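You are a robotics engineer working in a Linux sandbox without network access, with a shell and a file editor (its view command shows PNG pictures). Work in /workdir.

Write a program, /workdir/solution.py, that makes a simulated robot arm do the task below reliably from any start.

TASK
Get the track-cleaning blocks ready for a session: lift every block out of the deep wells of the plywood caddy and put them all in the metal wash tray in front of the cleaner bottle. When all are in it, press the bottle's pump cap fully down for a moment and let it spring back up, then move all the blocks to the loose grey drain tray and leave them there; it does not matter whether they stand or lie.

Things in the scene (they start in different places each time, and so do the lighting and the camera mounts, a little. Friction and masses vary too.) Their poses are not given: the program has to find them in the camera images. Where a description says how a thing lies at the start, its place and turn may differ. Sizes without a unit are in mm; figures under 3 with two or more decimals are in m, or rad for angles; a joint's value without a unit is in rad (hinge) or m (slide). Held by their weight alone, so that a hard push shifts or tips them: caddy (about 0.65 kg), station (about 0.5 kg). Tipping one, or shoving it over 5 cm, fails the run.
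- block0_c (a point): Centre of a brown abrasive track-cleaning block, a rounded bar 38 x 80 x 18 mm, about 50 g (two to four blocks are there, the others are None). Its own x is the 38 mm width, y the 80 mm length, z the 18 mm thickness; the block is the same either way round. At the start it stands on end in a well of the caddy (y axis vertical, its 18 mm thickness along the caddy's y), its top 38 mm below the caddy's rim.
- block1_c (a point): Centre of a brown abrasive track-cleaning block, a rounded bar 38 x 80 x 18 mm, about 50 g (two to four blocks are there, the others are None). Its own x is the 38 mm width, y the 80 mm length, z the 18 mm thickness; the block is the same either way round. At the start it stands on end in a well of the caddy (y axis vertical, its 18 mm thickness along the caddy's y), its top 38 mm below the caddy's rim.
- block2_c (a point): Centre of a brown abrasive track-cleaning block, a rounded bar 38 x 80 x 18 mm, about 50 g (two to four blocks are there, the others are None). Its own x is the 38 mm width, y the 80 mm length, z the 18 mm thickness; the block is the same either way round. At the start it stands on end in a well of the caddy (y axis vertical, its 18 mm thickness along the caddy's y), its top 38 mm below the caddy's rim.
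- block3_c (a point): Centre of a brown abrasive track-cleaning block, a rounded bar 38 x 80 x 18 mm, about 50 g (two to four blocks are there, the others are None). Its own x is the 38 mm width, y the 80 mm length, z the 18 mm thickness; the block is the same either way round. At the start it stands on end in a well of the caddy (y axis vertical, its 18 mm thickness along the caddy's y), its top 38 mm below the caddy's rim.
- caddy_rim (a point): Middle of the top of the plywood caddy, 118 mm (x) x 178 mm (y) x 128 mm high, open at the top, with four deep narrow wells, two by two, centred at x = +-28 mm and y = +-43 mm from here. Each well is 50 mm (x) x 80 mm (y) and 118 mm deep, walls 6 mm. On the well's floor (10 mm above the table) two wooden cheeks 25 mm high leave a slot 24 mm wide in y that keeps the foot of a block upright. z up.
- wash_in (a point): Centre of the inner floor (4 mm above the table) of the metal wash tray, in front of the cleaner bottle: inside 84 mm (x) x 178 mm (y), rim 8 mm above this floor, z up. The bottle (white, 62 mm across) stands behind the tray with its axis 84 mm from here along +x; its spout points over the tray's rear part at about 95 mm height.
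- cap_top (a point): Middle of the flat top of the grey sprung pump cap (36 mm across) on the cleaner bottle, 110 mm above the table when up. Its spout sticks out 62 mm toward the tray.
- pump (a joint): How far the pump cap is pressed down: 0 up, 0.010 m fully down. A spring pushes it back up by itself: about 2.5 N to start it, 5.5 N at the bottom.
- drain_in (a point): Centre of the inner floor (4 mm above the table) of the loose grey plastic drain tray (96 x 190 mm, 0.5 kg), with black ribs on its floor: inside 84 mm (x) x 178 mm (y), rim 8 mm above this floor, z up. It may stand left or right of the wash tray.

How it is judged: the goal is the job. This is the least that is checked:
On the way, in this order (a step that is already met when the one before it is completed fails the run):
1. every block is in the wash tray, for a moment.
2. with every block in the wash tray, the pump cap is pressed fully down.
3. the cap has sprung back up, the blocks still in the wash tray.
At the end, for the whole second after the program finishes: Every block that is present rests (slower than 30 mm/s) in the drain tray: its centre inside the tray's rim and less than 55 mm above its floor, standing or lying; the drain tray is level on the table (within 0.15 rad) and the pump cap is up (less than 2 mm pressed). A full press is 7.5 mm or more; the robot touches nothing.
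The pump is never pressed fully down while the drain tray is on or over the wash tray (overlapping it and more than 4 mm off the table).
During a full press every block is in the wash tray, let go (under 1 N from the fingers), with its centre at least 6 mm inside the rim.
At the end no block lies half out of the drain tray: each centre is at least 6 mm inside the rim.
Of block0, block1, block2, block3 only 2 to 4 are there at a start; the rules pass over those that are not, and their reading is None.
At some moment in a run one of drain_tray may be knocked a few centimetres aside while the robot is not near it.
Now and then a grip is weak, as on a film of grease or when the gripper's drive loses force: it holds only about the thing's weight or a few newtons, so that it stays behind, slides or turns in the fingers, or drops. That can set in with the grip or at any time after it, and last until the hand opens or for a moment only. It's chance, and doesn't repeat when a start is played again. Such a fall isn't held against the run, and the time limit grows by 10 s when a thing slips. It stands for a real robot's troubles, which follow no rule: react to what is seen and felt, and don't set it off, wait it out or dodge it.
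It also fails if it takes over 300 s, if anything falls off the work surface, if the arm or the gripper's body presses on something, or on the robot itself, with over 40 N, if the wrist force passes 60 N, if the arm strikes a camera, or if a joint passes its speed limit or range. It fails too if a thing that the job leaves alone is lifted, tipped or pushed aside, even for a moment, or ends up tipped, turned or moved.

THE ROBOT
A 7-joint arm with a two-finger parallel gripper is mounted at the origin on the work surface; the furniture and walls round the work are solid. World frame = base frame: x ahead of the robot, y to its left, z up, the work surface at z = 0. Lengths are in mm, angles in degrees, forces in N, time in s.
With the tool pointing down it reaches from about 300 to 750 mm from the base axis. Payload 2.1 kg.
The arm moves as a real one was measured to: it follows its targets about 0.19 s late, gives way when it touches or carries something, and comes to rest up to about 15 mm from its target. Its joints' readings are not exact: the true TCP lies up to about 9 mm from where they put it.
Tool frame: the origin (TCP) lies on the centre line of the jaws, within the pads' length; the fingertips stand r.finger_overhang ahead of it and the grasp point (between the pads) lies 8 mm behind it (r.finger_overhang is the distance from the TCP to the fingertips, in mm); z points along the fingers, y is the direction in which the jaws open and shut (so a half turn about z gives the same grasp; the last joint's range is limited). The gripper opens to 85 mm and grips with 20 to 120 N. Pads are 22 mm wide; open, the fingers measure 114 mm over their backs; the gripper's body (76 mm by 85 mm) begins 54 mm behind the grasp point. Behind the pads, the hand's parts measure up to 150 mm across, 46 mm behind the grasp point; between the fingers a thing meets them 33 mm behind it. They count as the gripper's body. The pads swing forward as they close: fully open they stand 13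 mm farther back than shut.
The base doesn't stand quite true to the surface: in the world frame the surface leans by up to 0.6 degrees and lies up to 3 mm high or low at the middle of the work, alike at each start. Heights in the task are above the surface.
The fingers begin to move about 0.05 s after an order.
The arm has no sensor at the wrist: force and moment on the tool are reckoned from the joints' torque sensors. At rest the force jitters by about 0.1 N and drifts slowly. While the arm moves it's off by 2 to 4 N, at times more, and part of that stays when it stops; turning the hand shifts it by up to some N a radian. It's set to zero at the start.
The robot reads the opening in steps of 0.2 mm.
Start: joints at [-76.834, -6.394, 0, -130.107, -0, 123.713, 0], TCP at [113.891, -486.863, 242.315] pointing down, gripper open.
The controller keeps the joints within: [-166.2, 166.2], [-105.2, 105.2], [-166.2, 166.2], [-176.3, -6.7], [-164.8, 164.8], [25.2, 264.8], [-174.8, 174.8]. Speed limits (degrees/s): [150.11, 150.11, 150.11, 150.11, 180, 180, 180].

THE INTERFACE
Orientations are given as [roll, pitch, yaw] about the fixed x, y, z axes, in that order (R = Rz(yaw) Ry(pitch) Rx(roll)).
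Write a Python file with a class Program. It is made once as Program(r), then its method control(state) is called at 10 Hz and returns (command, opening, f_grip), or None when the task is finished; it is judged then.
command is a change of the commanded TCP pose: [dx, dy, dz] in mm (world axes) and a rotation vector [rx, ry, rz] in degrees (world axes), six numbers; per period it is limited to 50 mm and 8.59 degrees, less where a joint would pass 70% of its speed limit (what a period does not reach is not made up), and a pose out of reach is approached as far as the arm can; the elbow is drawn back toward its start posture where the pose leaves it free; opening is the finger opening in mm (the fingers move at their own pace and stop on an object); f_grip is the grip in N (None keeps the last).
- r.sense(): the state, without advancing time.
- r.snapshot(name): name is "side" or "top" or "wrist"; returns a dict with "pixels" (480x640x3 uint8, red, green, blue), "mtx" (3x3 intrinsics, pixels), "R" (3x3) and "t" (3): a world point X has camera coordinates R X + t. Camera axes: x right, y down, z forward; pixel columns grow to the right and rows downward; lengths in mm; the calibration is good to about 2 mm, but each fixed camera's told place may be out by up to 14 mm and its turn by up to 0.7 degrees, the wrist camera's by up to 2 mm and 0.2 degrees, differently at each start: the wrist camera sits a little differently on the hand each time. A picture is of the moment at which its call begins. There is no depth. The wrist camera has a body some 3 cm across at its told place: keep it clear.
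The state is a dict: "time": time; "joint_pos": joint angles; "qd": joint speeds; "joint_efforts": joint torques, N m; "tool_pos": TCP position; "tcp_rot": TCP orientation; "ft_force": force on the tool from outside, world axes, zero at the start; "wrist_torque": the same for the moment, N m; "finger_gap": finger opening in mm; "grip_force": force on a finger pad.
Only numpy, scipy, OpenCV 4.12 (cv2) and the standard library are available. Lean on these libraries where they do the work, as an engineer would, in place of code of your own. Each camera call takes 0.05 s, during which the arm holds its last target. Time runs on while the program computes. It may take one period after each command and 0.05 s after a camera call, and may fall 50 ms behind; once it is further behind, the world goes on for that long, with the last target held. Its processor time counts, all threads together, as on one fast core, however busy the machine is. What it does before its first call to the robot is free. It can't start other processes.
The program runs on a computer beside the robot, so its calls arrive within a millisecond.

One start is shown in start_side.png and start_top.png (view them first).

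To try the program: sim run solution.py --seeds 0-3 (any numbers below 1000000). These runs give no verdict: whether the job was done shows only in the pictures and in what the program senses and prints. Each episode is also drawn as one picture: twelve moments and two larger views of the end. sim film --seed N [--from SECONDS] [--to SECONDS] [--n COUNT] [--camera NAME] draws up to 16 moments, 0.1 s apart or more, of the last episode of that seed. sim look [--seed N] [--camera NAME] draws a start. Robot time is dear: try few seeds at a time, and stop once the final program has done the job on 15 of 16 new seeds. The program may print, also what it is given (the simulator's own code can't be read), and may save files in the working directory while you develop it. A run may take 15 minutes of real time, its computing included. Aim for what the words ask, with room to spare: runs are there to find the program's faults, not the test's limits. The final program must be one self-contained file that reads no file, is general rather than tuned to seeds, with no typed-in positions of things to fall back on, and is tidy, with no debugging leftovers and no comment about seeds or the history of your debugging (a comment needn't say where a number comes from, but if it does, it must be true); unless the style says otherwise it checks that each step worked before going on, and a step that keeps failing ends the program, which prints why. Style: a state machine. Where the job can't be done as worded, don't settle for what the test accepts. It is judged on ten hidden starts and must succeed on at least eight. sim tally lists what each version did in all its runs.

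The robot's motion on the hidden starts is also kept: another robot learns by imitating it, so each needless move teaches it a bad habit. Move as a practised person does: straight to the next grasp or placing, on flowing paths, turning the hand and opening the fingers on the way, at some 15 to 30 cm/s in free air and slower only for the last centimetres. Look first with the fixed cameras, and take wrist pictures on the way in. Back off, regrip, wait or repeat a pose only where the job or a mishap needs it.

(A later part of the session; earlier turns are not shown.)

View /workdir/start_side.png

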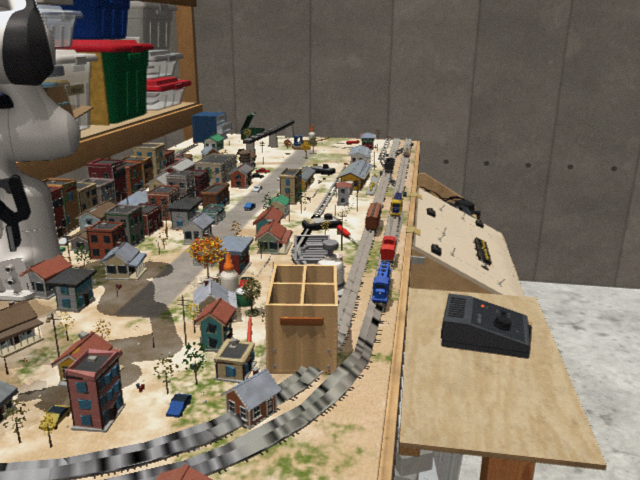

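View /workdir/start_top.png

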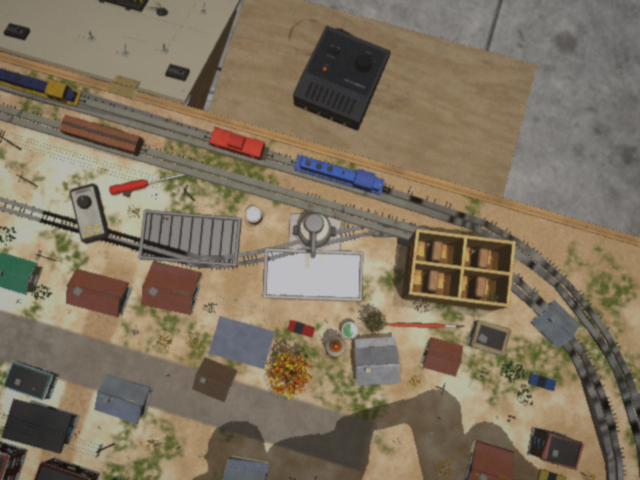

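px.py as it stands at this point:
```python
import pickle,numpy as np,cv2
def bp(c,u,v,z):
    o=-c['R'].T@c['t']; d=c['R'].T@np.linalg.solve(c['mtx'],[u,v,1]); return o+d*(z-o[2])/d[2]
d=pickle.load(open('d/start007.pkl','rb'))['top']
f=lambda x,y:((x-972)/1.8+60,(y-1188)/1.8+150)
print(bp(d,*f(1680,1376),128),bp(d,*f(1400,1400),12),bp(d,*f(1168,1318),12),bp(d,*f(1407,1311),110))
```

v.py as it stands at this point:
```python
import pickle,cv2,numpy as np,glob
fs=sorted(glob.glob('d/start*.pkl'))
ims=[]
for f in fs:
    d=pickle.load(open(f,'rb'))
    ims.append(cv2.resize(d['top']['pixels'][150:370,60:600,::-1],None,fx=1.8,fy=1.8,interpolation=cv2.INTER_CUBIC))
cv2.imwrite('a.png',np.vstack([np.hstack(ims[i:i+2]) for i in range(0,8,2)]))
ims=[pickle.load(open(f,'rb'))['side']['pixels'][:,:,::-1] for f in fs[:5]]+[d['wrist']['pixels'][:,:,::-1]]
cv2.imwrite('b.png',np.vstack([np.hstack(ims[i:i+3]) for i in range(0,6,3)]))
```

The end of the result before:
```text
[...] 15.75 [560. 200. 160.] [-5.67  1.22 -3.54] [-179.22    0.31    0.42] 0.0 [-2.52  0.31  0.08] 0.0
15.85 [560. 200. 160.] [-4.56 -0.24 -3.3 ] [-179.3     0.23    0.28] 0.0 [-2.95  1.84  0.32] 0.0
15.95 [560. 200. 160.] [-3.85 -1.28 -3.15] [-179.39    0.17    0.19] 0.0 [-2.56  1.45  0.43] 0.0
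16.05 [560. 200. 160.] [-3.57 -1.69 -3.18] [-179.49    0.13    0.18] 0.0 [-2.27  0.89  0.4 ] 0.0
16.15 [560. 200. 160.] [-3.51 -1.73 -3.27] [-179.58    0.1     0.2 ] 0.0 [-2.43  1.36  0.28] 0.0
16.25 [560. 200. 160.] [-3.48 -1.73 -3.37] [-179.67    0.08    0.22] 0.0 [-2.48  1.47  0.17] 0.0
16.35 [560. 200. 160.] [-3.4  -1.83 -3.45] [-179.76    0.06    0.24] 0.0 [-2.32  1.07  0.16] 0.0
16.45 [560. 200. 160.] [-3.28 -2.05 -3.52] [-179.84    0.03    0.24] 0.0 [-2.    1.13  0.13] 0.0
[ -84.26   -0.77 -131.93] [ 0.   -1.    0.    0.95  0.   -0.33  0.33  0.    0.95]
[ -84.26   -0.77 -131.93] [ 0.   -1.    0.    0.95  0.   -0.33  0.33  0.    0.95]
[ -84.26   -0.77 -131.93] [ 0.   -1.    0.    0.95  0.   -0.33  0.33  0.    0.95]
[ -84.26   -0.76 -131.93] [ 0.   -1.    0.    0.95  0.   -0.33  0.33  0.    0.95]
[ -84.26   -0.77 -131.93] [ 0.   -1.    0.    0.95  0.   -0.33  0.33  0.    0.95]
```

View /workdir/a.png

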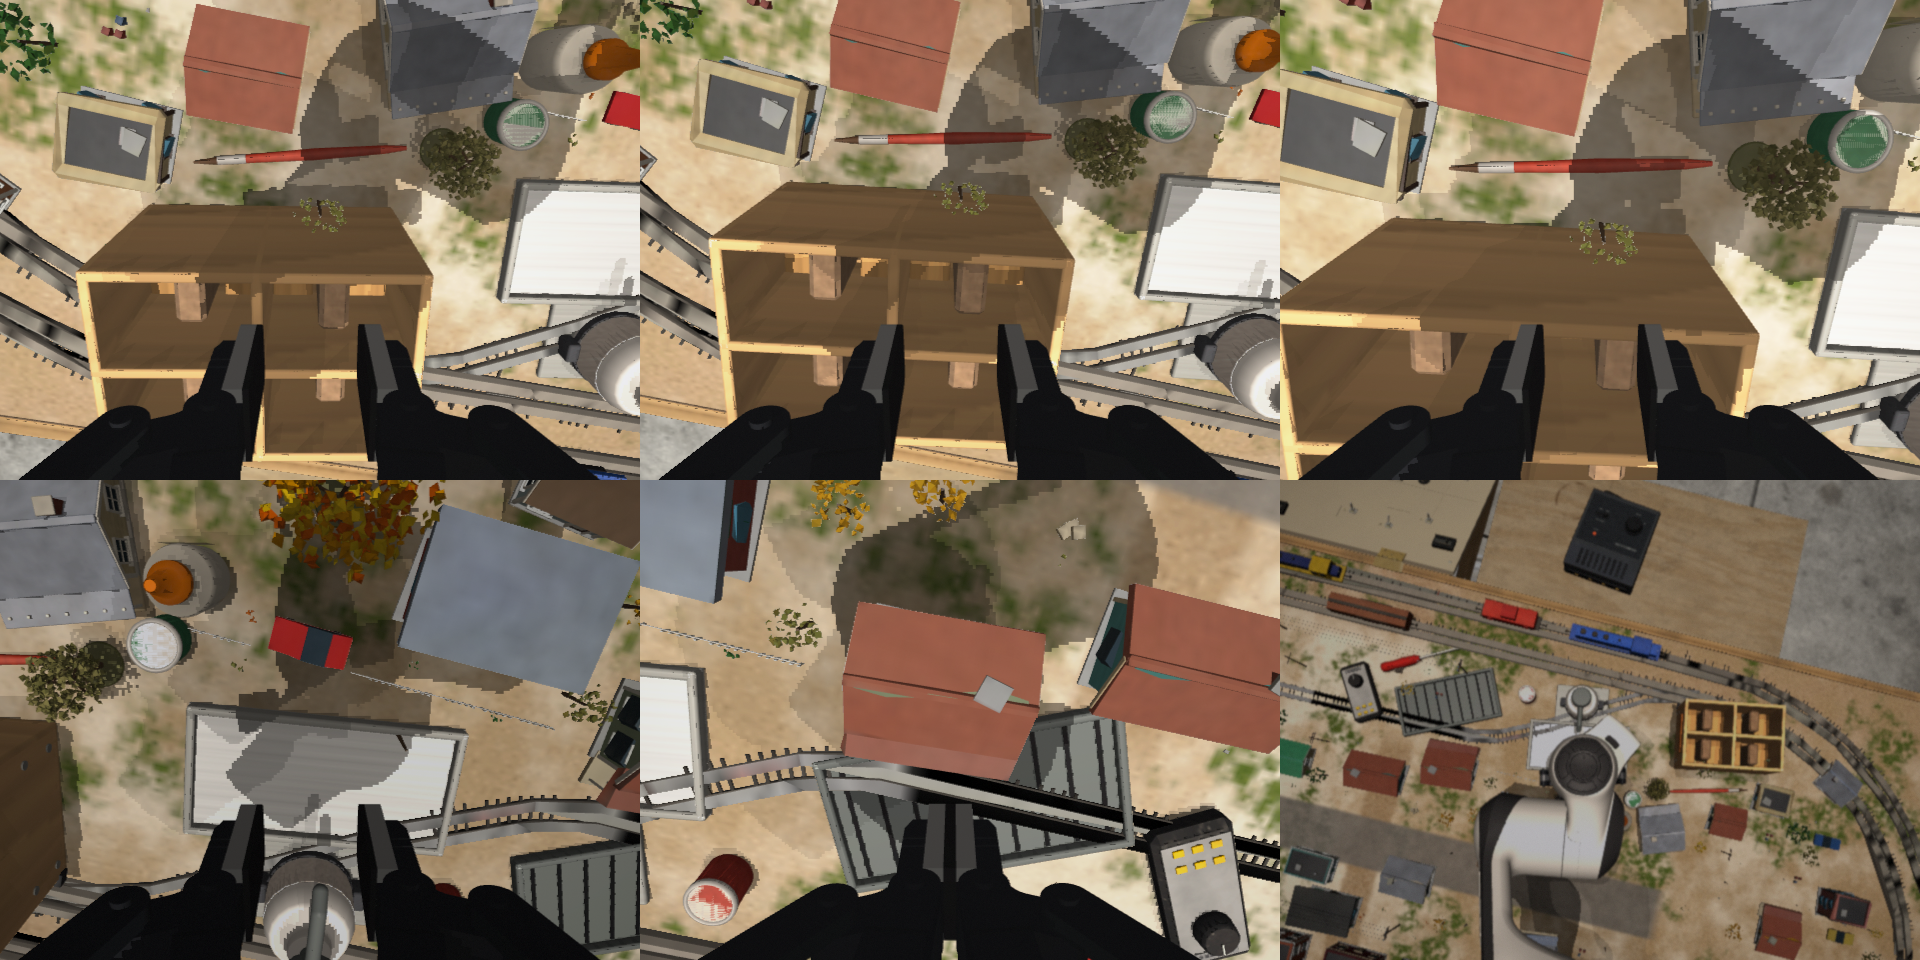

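```bash
cd /workdir; cat > v2.py <<'E'
import pickle,numpy as np,cv2
from px import bp
def rect(c,x,y,yaw,z,hx,hy,res):
    co,si=np.cos(np.radians(yaw)),np.sin(np.radians(yaw))
    A=np.array([[-si*res,co*res,x-co*hx+si*hy],[co*res,si*res,y-si*hx-co*hy],[0,0,z]])
    A=c['R']@A;A[:,2]+=c['t']
    return cv2.warpPerspective(c['pixels'][:,:,::-1].copy(),c['mtx']@A,(int(2*hy/res),int(2*hx/res)),flags=cv2.INTER_CUBIC|cv2.WARP_INVERSE_MAP)
d1=pickle.load(open('d/start001.pkl','rb'))['top']
d7=pickle.load(open('d/start007.pkl','rb'))['top']
log,pics=pickle.load(open('d/e1.pkl','rb'))
p=bp(d1,(1215-972)/1.8+60,110/1.8+150,5)
ims=[rect(d1,p[0],p[1],-10,5,100,125,.4),rect(d7,600,-39,-3,12,100,125,.4),rect(d7,581,-312,-2,128,100,125,.4),
rect(pics[4][1]['wrist'],650,204,12,5,100,125,.4),rect(pics[3][1]['wrist'],600,-39,-3,12,100,125,.4),rect(pics[1][1]['wrist'],581,-312,-2,128,100,125,.4)]
cv2.imwrite('a.png',np.vstack([np.hstack(ims[:3]),np.hstack(ims[3:])]))
E
python3 v2.py
```

View /workdir/a.png

```text
[ 581.53185505 -312.62572697  128.        ] [570.28298892 -39.35556563  12.        ] [659.24830285 204.15646319  12.        ] [650.08205491 -47.78792778 110.        ]
```

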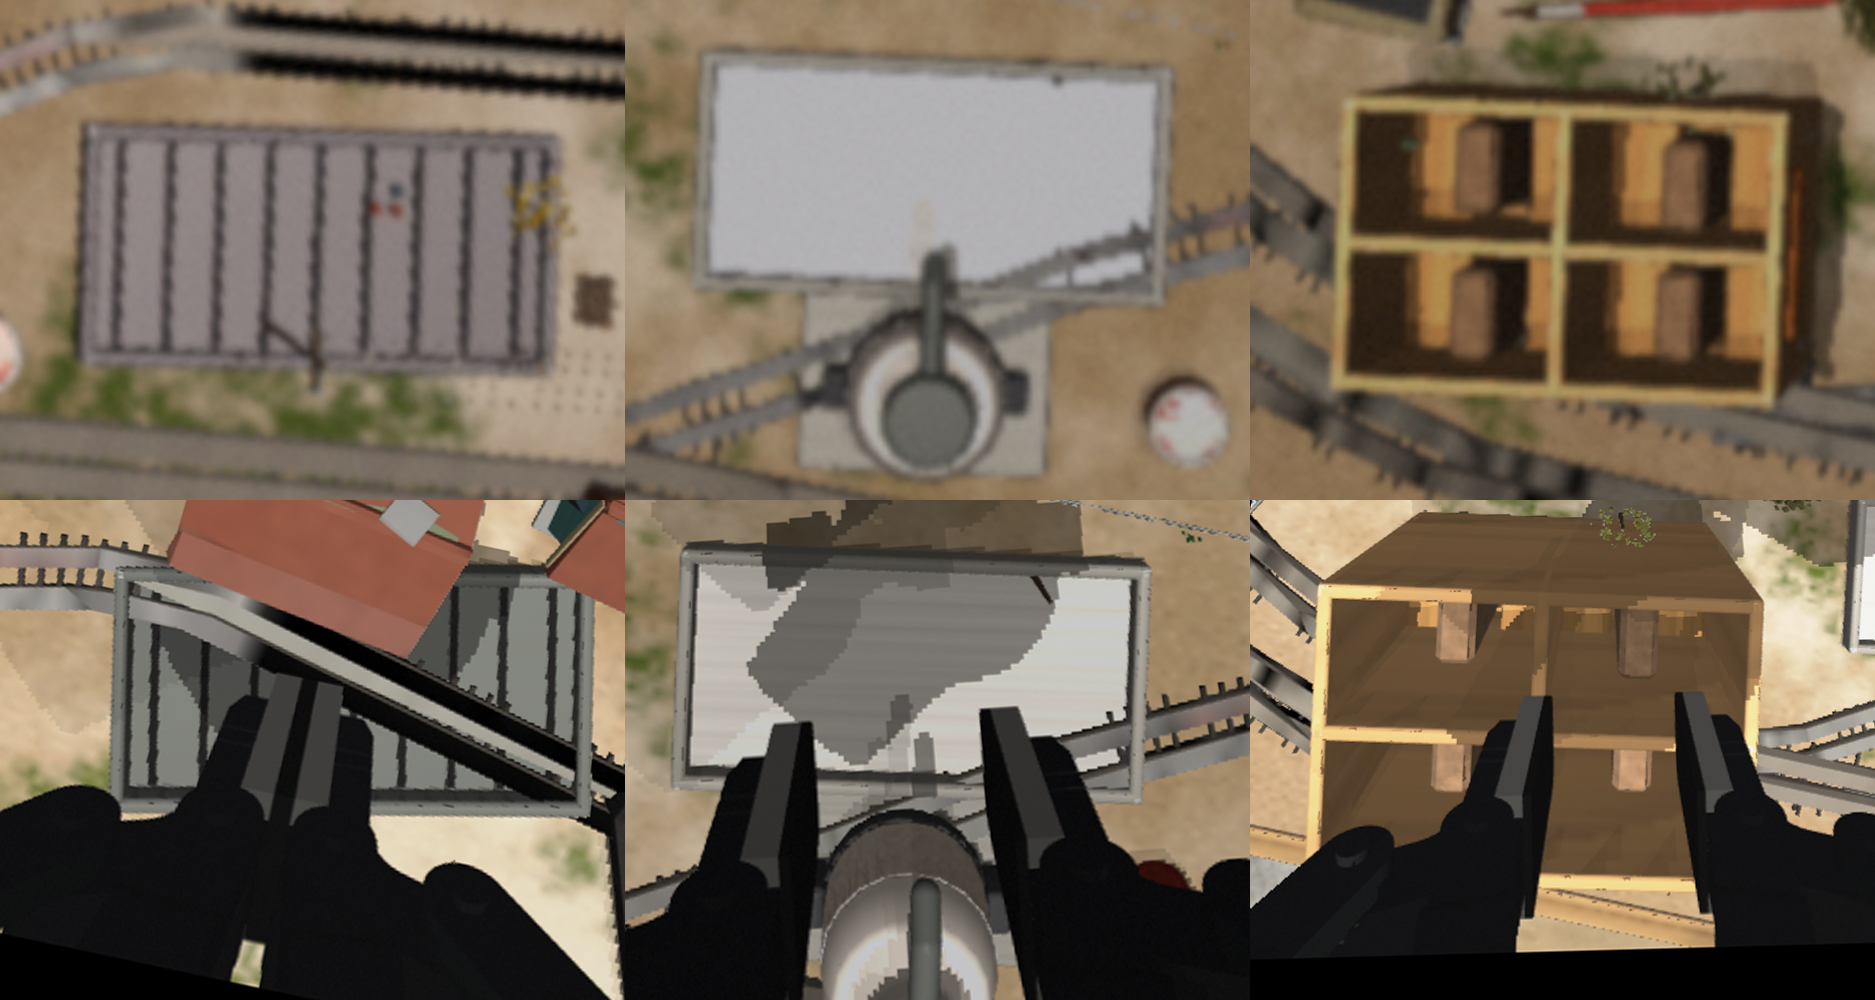

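```bash
cd /workdir; cat > vis.py <<'E'
import cv2
import numpy as np

cv2.setNumThreads(1)
RIM_Z, FLOOR_Z, LIP_Z, CAP_Z = 128.0, 4.0, 12.0, 110.0
CAP_X = 84.0


def rot_z(deg):
    c, s = np.cos(np.radians(deg)), np.sin(np.radians(deg))
    return np.array([[c, -s, 0.0], [s, c, 0.0], [0.0, 0.0, 1.0]])


def place(pose, local):
    """World coordinates of points given in the frame pose = (x, y, z, yaw)."""
    return np.asarray(local, float) @ rot_z(pose[3]).T + pose[:3]


def unplace(pose, world):
    return (np.asarray(world, float) - pose[:3]) @ rot_z(pose[3])


def grid(*axes):
    return np.stack(np.meshgrid(*axes, indexing="ij"), -1).reshape(-1, len(axes))


class View:
    """One picture with its calibration; shift moves the camera to correct its told place."""

    def __init__(self, shot, shift=(0.0, 0.0, 0.0)):
        self.rgb = shot["pixels"]
        self.eye = -shot["R"].T @ shot["t"] + shift
        self.KR = shot["mtx"] @ shot["R"]
        grey = cv2.cvtColor(self.rgb, cv2.COLOR_RGB2GRAY).astype(np.float32)
        self.light = cv2.GaussianBlur(np.log(grey + 8), (0, 0), 0.8)
        self.hidden = None

    def project(self, points):
        p = (points - self.eye).astype(np.float32) @ self.KR.T.astype(np.float32)
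        return p[..., :2] / np.maximum(p[..., 2:], 1.0)

    def ground(self, uv, z):
        ray = np.linalg.solve(self.KR, [uv[0], uv[1], 1.0])
        return self.eye + ray * (z - self.eye[2]) / ray[2]

    def sample(self, image, points):
        """Values of image at an array of world points, NaN outside the picture."""
        uv = self.project(points)
        out = cv2.remap(image, uv.reshape(-1, uv.shape[-2], 2), None, cv2.INTER_LINEAR, borderValue=(np.nan,) * 4)
        return out.reshape(points.shape[:-1] + image.shape[2:])


def edge(a, b, normal, sign, step=7.0):
    """Samples along an edge: rows of point, normal, sign (+1 brighter toward the normal, 0 either)."""
    a, b = np.array(a, float), np.array(b, float)
    n = max(2, int(np.linalg.norm(b - a) / step))
    points = a + (b - a) * ((np.arange(n) + 0.5) / n)[:, None]
    return np.hstack([points, np.tile([*normal, 0.0, sign], (n, 1))])


def outline(x, y, hx, hy, z, sign):
    """The four edges of a level rectangle, normals outward."""
    return np.vstack([e for s in (-1, 1) for e in (
        edge((x + s * hx, y - hy, z), (x + s * hx, y + hy, z), (s, 0), sign),
        edge((x - hx, y + s * hy, z), (x + hx, y + s * hy, z), (0, s), sign))])


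def facing(edges, eye):
    return np.sum((eye - edges[:, :3]) * edges[:, 3:6], 1) > 0


WELLS = [(x, y) for x in (-28.0, 28.0) for y in (-43.0, 43.0)]


def caddy_edges(eye):
    return np.vstack([outline(x, y, 25, 40, RIM_Z, 1) for x, y in WELLS] + [outline(0, 0, 59, 89, RIM_Z, 0)])


def tray_edges(eye, floor_sign):
    outer, inner = outline(0, 0, 48, 95, LIP_Z - 2, 0), outline(0, 0, 42, 89, LIP_Z - 2, floor_sign)
    outer[facing(outer, eye), 2] = 1.0
    inner[~facing(inner, eye), 2] = FLOOR_Z
    return np.vstack([outer, inner])


def wash_edges(eye):
    a = np.radians(np.arange(-150, 151, 10))
    c, s, o = np.cos(a), np.sin(a), np.zeros_like(a)
    cap = np.stack([CAP_X + 18 * c, 18 * s, o + CAP_Z - 1, c, s, o, o + 1], 1)
    return np.vstack([tray_edges(eye, -1), cap])


def drain_edges(eye):
    ribs = [edge((-39, y + s * 1.5, FLOOR_Z + 1), (39, y + s * 1.5, FLOOR_Z + 1), (0, s), 1, 11)
            for y in range(-80, 81, 20) for s in (-1, 1)]
    return np.vstack([tray_edges(eye, 0)] + ribs)


def edge_scores(view, edges, poses, reach):
    """How well the picture shows the model's edges, for each of the poses."""
    c, s = np.cos(np.radians(poses[:, 3:])), np.sin(np.radians(poses[:, 3:]))
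    sides = []
    for side in (reach, -reach):
        x, y, z = (edges[:, :3] + side * edges[:, 3:6]).T
        world = np.stack([c * x - s * y + poses[:, :1], s * x + c * y + poses[:, 1:2], z + poses[:, 2:3]], -1)
        sides.append(view.sample(view.light, world))
    step = np.nan_to_num(sides[0] - sides[1])
    step = step / (np.abs(step) + 0.15)
    return np.where(edges[:, 6] == 0, 0.7 * np.abs(step), step * edges[:, 6]).mean(1)


def fit(views, model, pose, stages):
    """Coarse-to-fine search; a stage is (edge reach, half spans of x, y, z, yaw, their steps)."""
    pose = np.array(pose, float)
    for reach, spans, steps in stages:
        poses = pose + grid(*[np.arange(-a, a + 1e-6, d) for a, d in zip(spans, steps)])
        scores = np.mean([edge_scores(v, model(unplace(pose, v.eye)), poses, reach) for v in views], 0)
        pose = poses[scores.argmax()]
    return pose, scores.max()


def search(view, model, height, res=2.0):
    """The best few poses of a model anywhere within the arm's reach, from a fixed camera."""
    xs, ys = np.arange(250, 880, res), np.arange(-620, 620, res)
    plane = view.sample(view.light, grid(xs, ys, [height]).reshape(len(xs), len(ys), 3))
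    slopes = [np.nan_to_num(g) * 2 for g in np.gradient(plane)]
    slopes = [g / (np.hypot(*slopes) + 0.15) for g in slopes]
    edges = model(np.array([0.0, 0.0, 1e3]))
    edges = edges[np.abs(edges[:, 2] - height) < 20]
    pad = int(np.linalg.norm(edges[:, :2], axis=1).max() / res) + 2
    h, w = len(xs) - 2 * pad, len(ys) - 2 * pad
    found = []
    for yaw in np.arange(-36, 37, 3.0):
        turn = rot_z(yaw)
        total, maps = np.zeros((h, w), np.float32), {}
        for e in edges:
            key = tuple(e[3:])
            if key not in maps:
                n = (turn @ e[3:6]).astype(np.float32)
                g = slopes[0] * n[0] + slopes[1] * n[1]
                maps[key] = g * np.float32(e[6]) if e[6] else 0.7 * np.abs(g)
            i, j = np.rint(turn[:2] @ e[:3] / res).astype(int) + pad
            total += maps[key][i:i + h, j:j + w]
        i, j = np.unravel_index(total.argmax(), total.shape)
        found.append((total[i, j], (xs[i + pad], ys[j + pad], 0.0, yaw)))
    return [pose for _, pose in sorted(found, reverse=True)[:3]]


FAR = [(1.5, (4, 4, 0, 2), (2, 2, 1, 1)), (1.5, (1.5, 1.5, 0, 0.8), (0.75, 0.75, 1, 0.4))]


def locate(view, model, height):
    return max((fit([view], model, p, FAR) for p in search(view, model, height)), key=lambda f: f[1])
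E
cat > t1.py <<'E'
from vis import *
import pickle,glob,time
np.set_printoptions(precision=1,suppress=True)
ims=[]
for f in sorted(glob.glob('d/start*.pkl')):
    v=View(pickle.load(open(f,'rb'))['top']); im=cv2.resize(v.rgb[:,:,::-1],None,fx=2,fy=2); t=time.time()
    for m,h in((caddy_edges,128),(wash_edges,8),(drain_edges,6)):
        p,s=locate(v,m,h); print(p,'%.2f'%s,end='  ')
        for u in v.project(place(p,m(unplace(p,v.eye))[:,:3])): cv2.circle(im,tuple((u*2+.5).round().astype(int).tolist()),1,(0,0,255),-1)
    print(time.time()-t); ims.append(im[320:680,200:1140])
cv2.imwrite('a.png',np.vstack([np.hstack(ims[i:i+2]) for i in range(0,8,2)]))
E
python3 t1.py
```

View /workdir/a.png

```text
[660.  170.8   0.  -14.4] 0.58  [558.8 -82.    0.    7.8] 0.37  [ 582.  -348.     0.     7.6] 0.34  3.001786708831787
[ 573.2 -339.2    0.     1.6] 0.46  [540.8 -64.8   0.   -1.2] 0.38  [684.  184.    0.  -11.6] 0.41  3.0275847911834717
[655.2 180.8   0.   -7. ] 0.61  [560.8 -46.    0.    0. ] 0.38  [ 607.2 -374.     0.   -15. ] 0.28  1.6968591213226318
[ 567.2 -308.8    0.     8. ] 0.60  [541.2  -9.2   0.   -4. ] 0.36  [628.8 207.2   0.   -2.8] 0.39  2.2567214965820312
[ 565.2 -332.     0.    -2.6] 0.58  [658.  246.8   0.  -15.4] 0.32  [649.2 194.    0.  -16. ] 0.42  3.0107686519622803
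[650.8 122.8   0.  -10.6] 0.51  [645.2 137.2   0.  -11.2] 0.33  [ 585.2 -342.     0.    -5.6] 0.35  2.9842166900634766
[641.2 181.2   0.   -8. ] 0.59  [637.5 198.5   0.   -7.6] 0.29  [ 572.  -306.     0.   -11.8] 0.39  3.220045804977417
[ 581.2 -313.2    0.    -4.4] 0.59  [659.2 205.2   0.   12. ] 0.29  [660.8 206.8   0.   11. ] 0.44  3.3902010917663574
```

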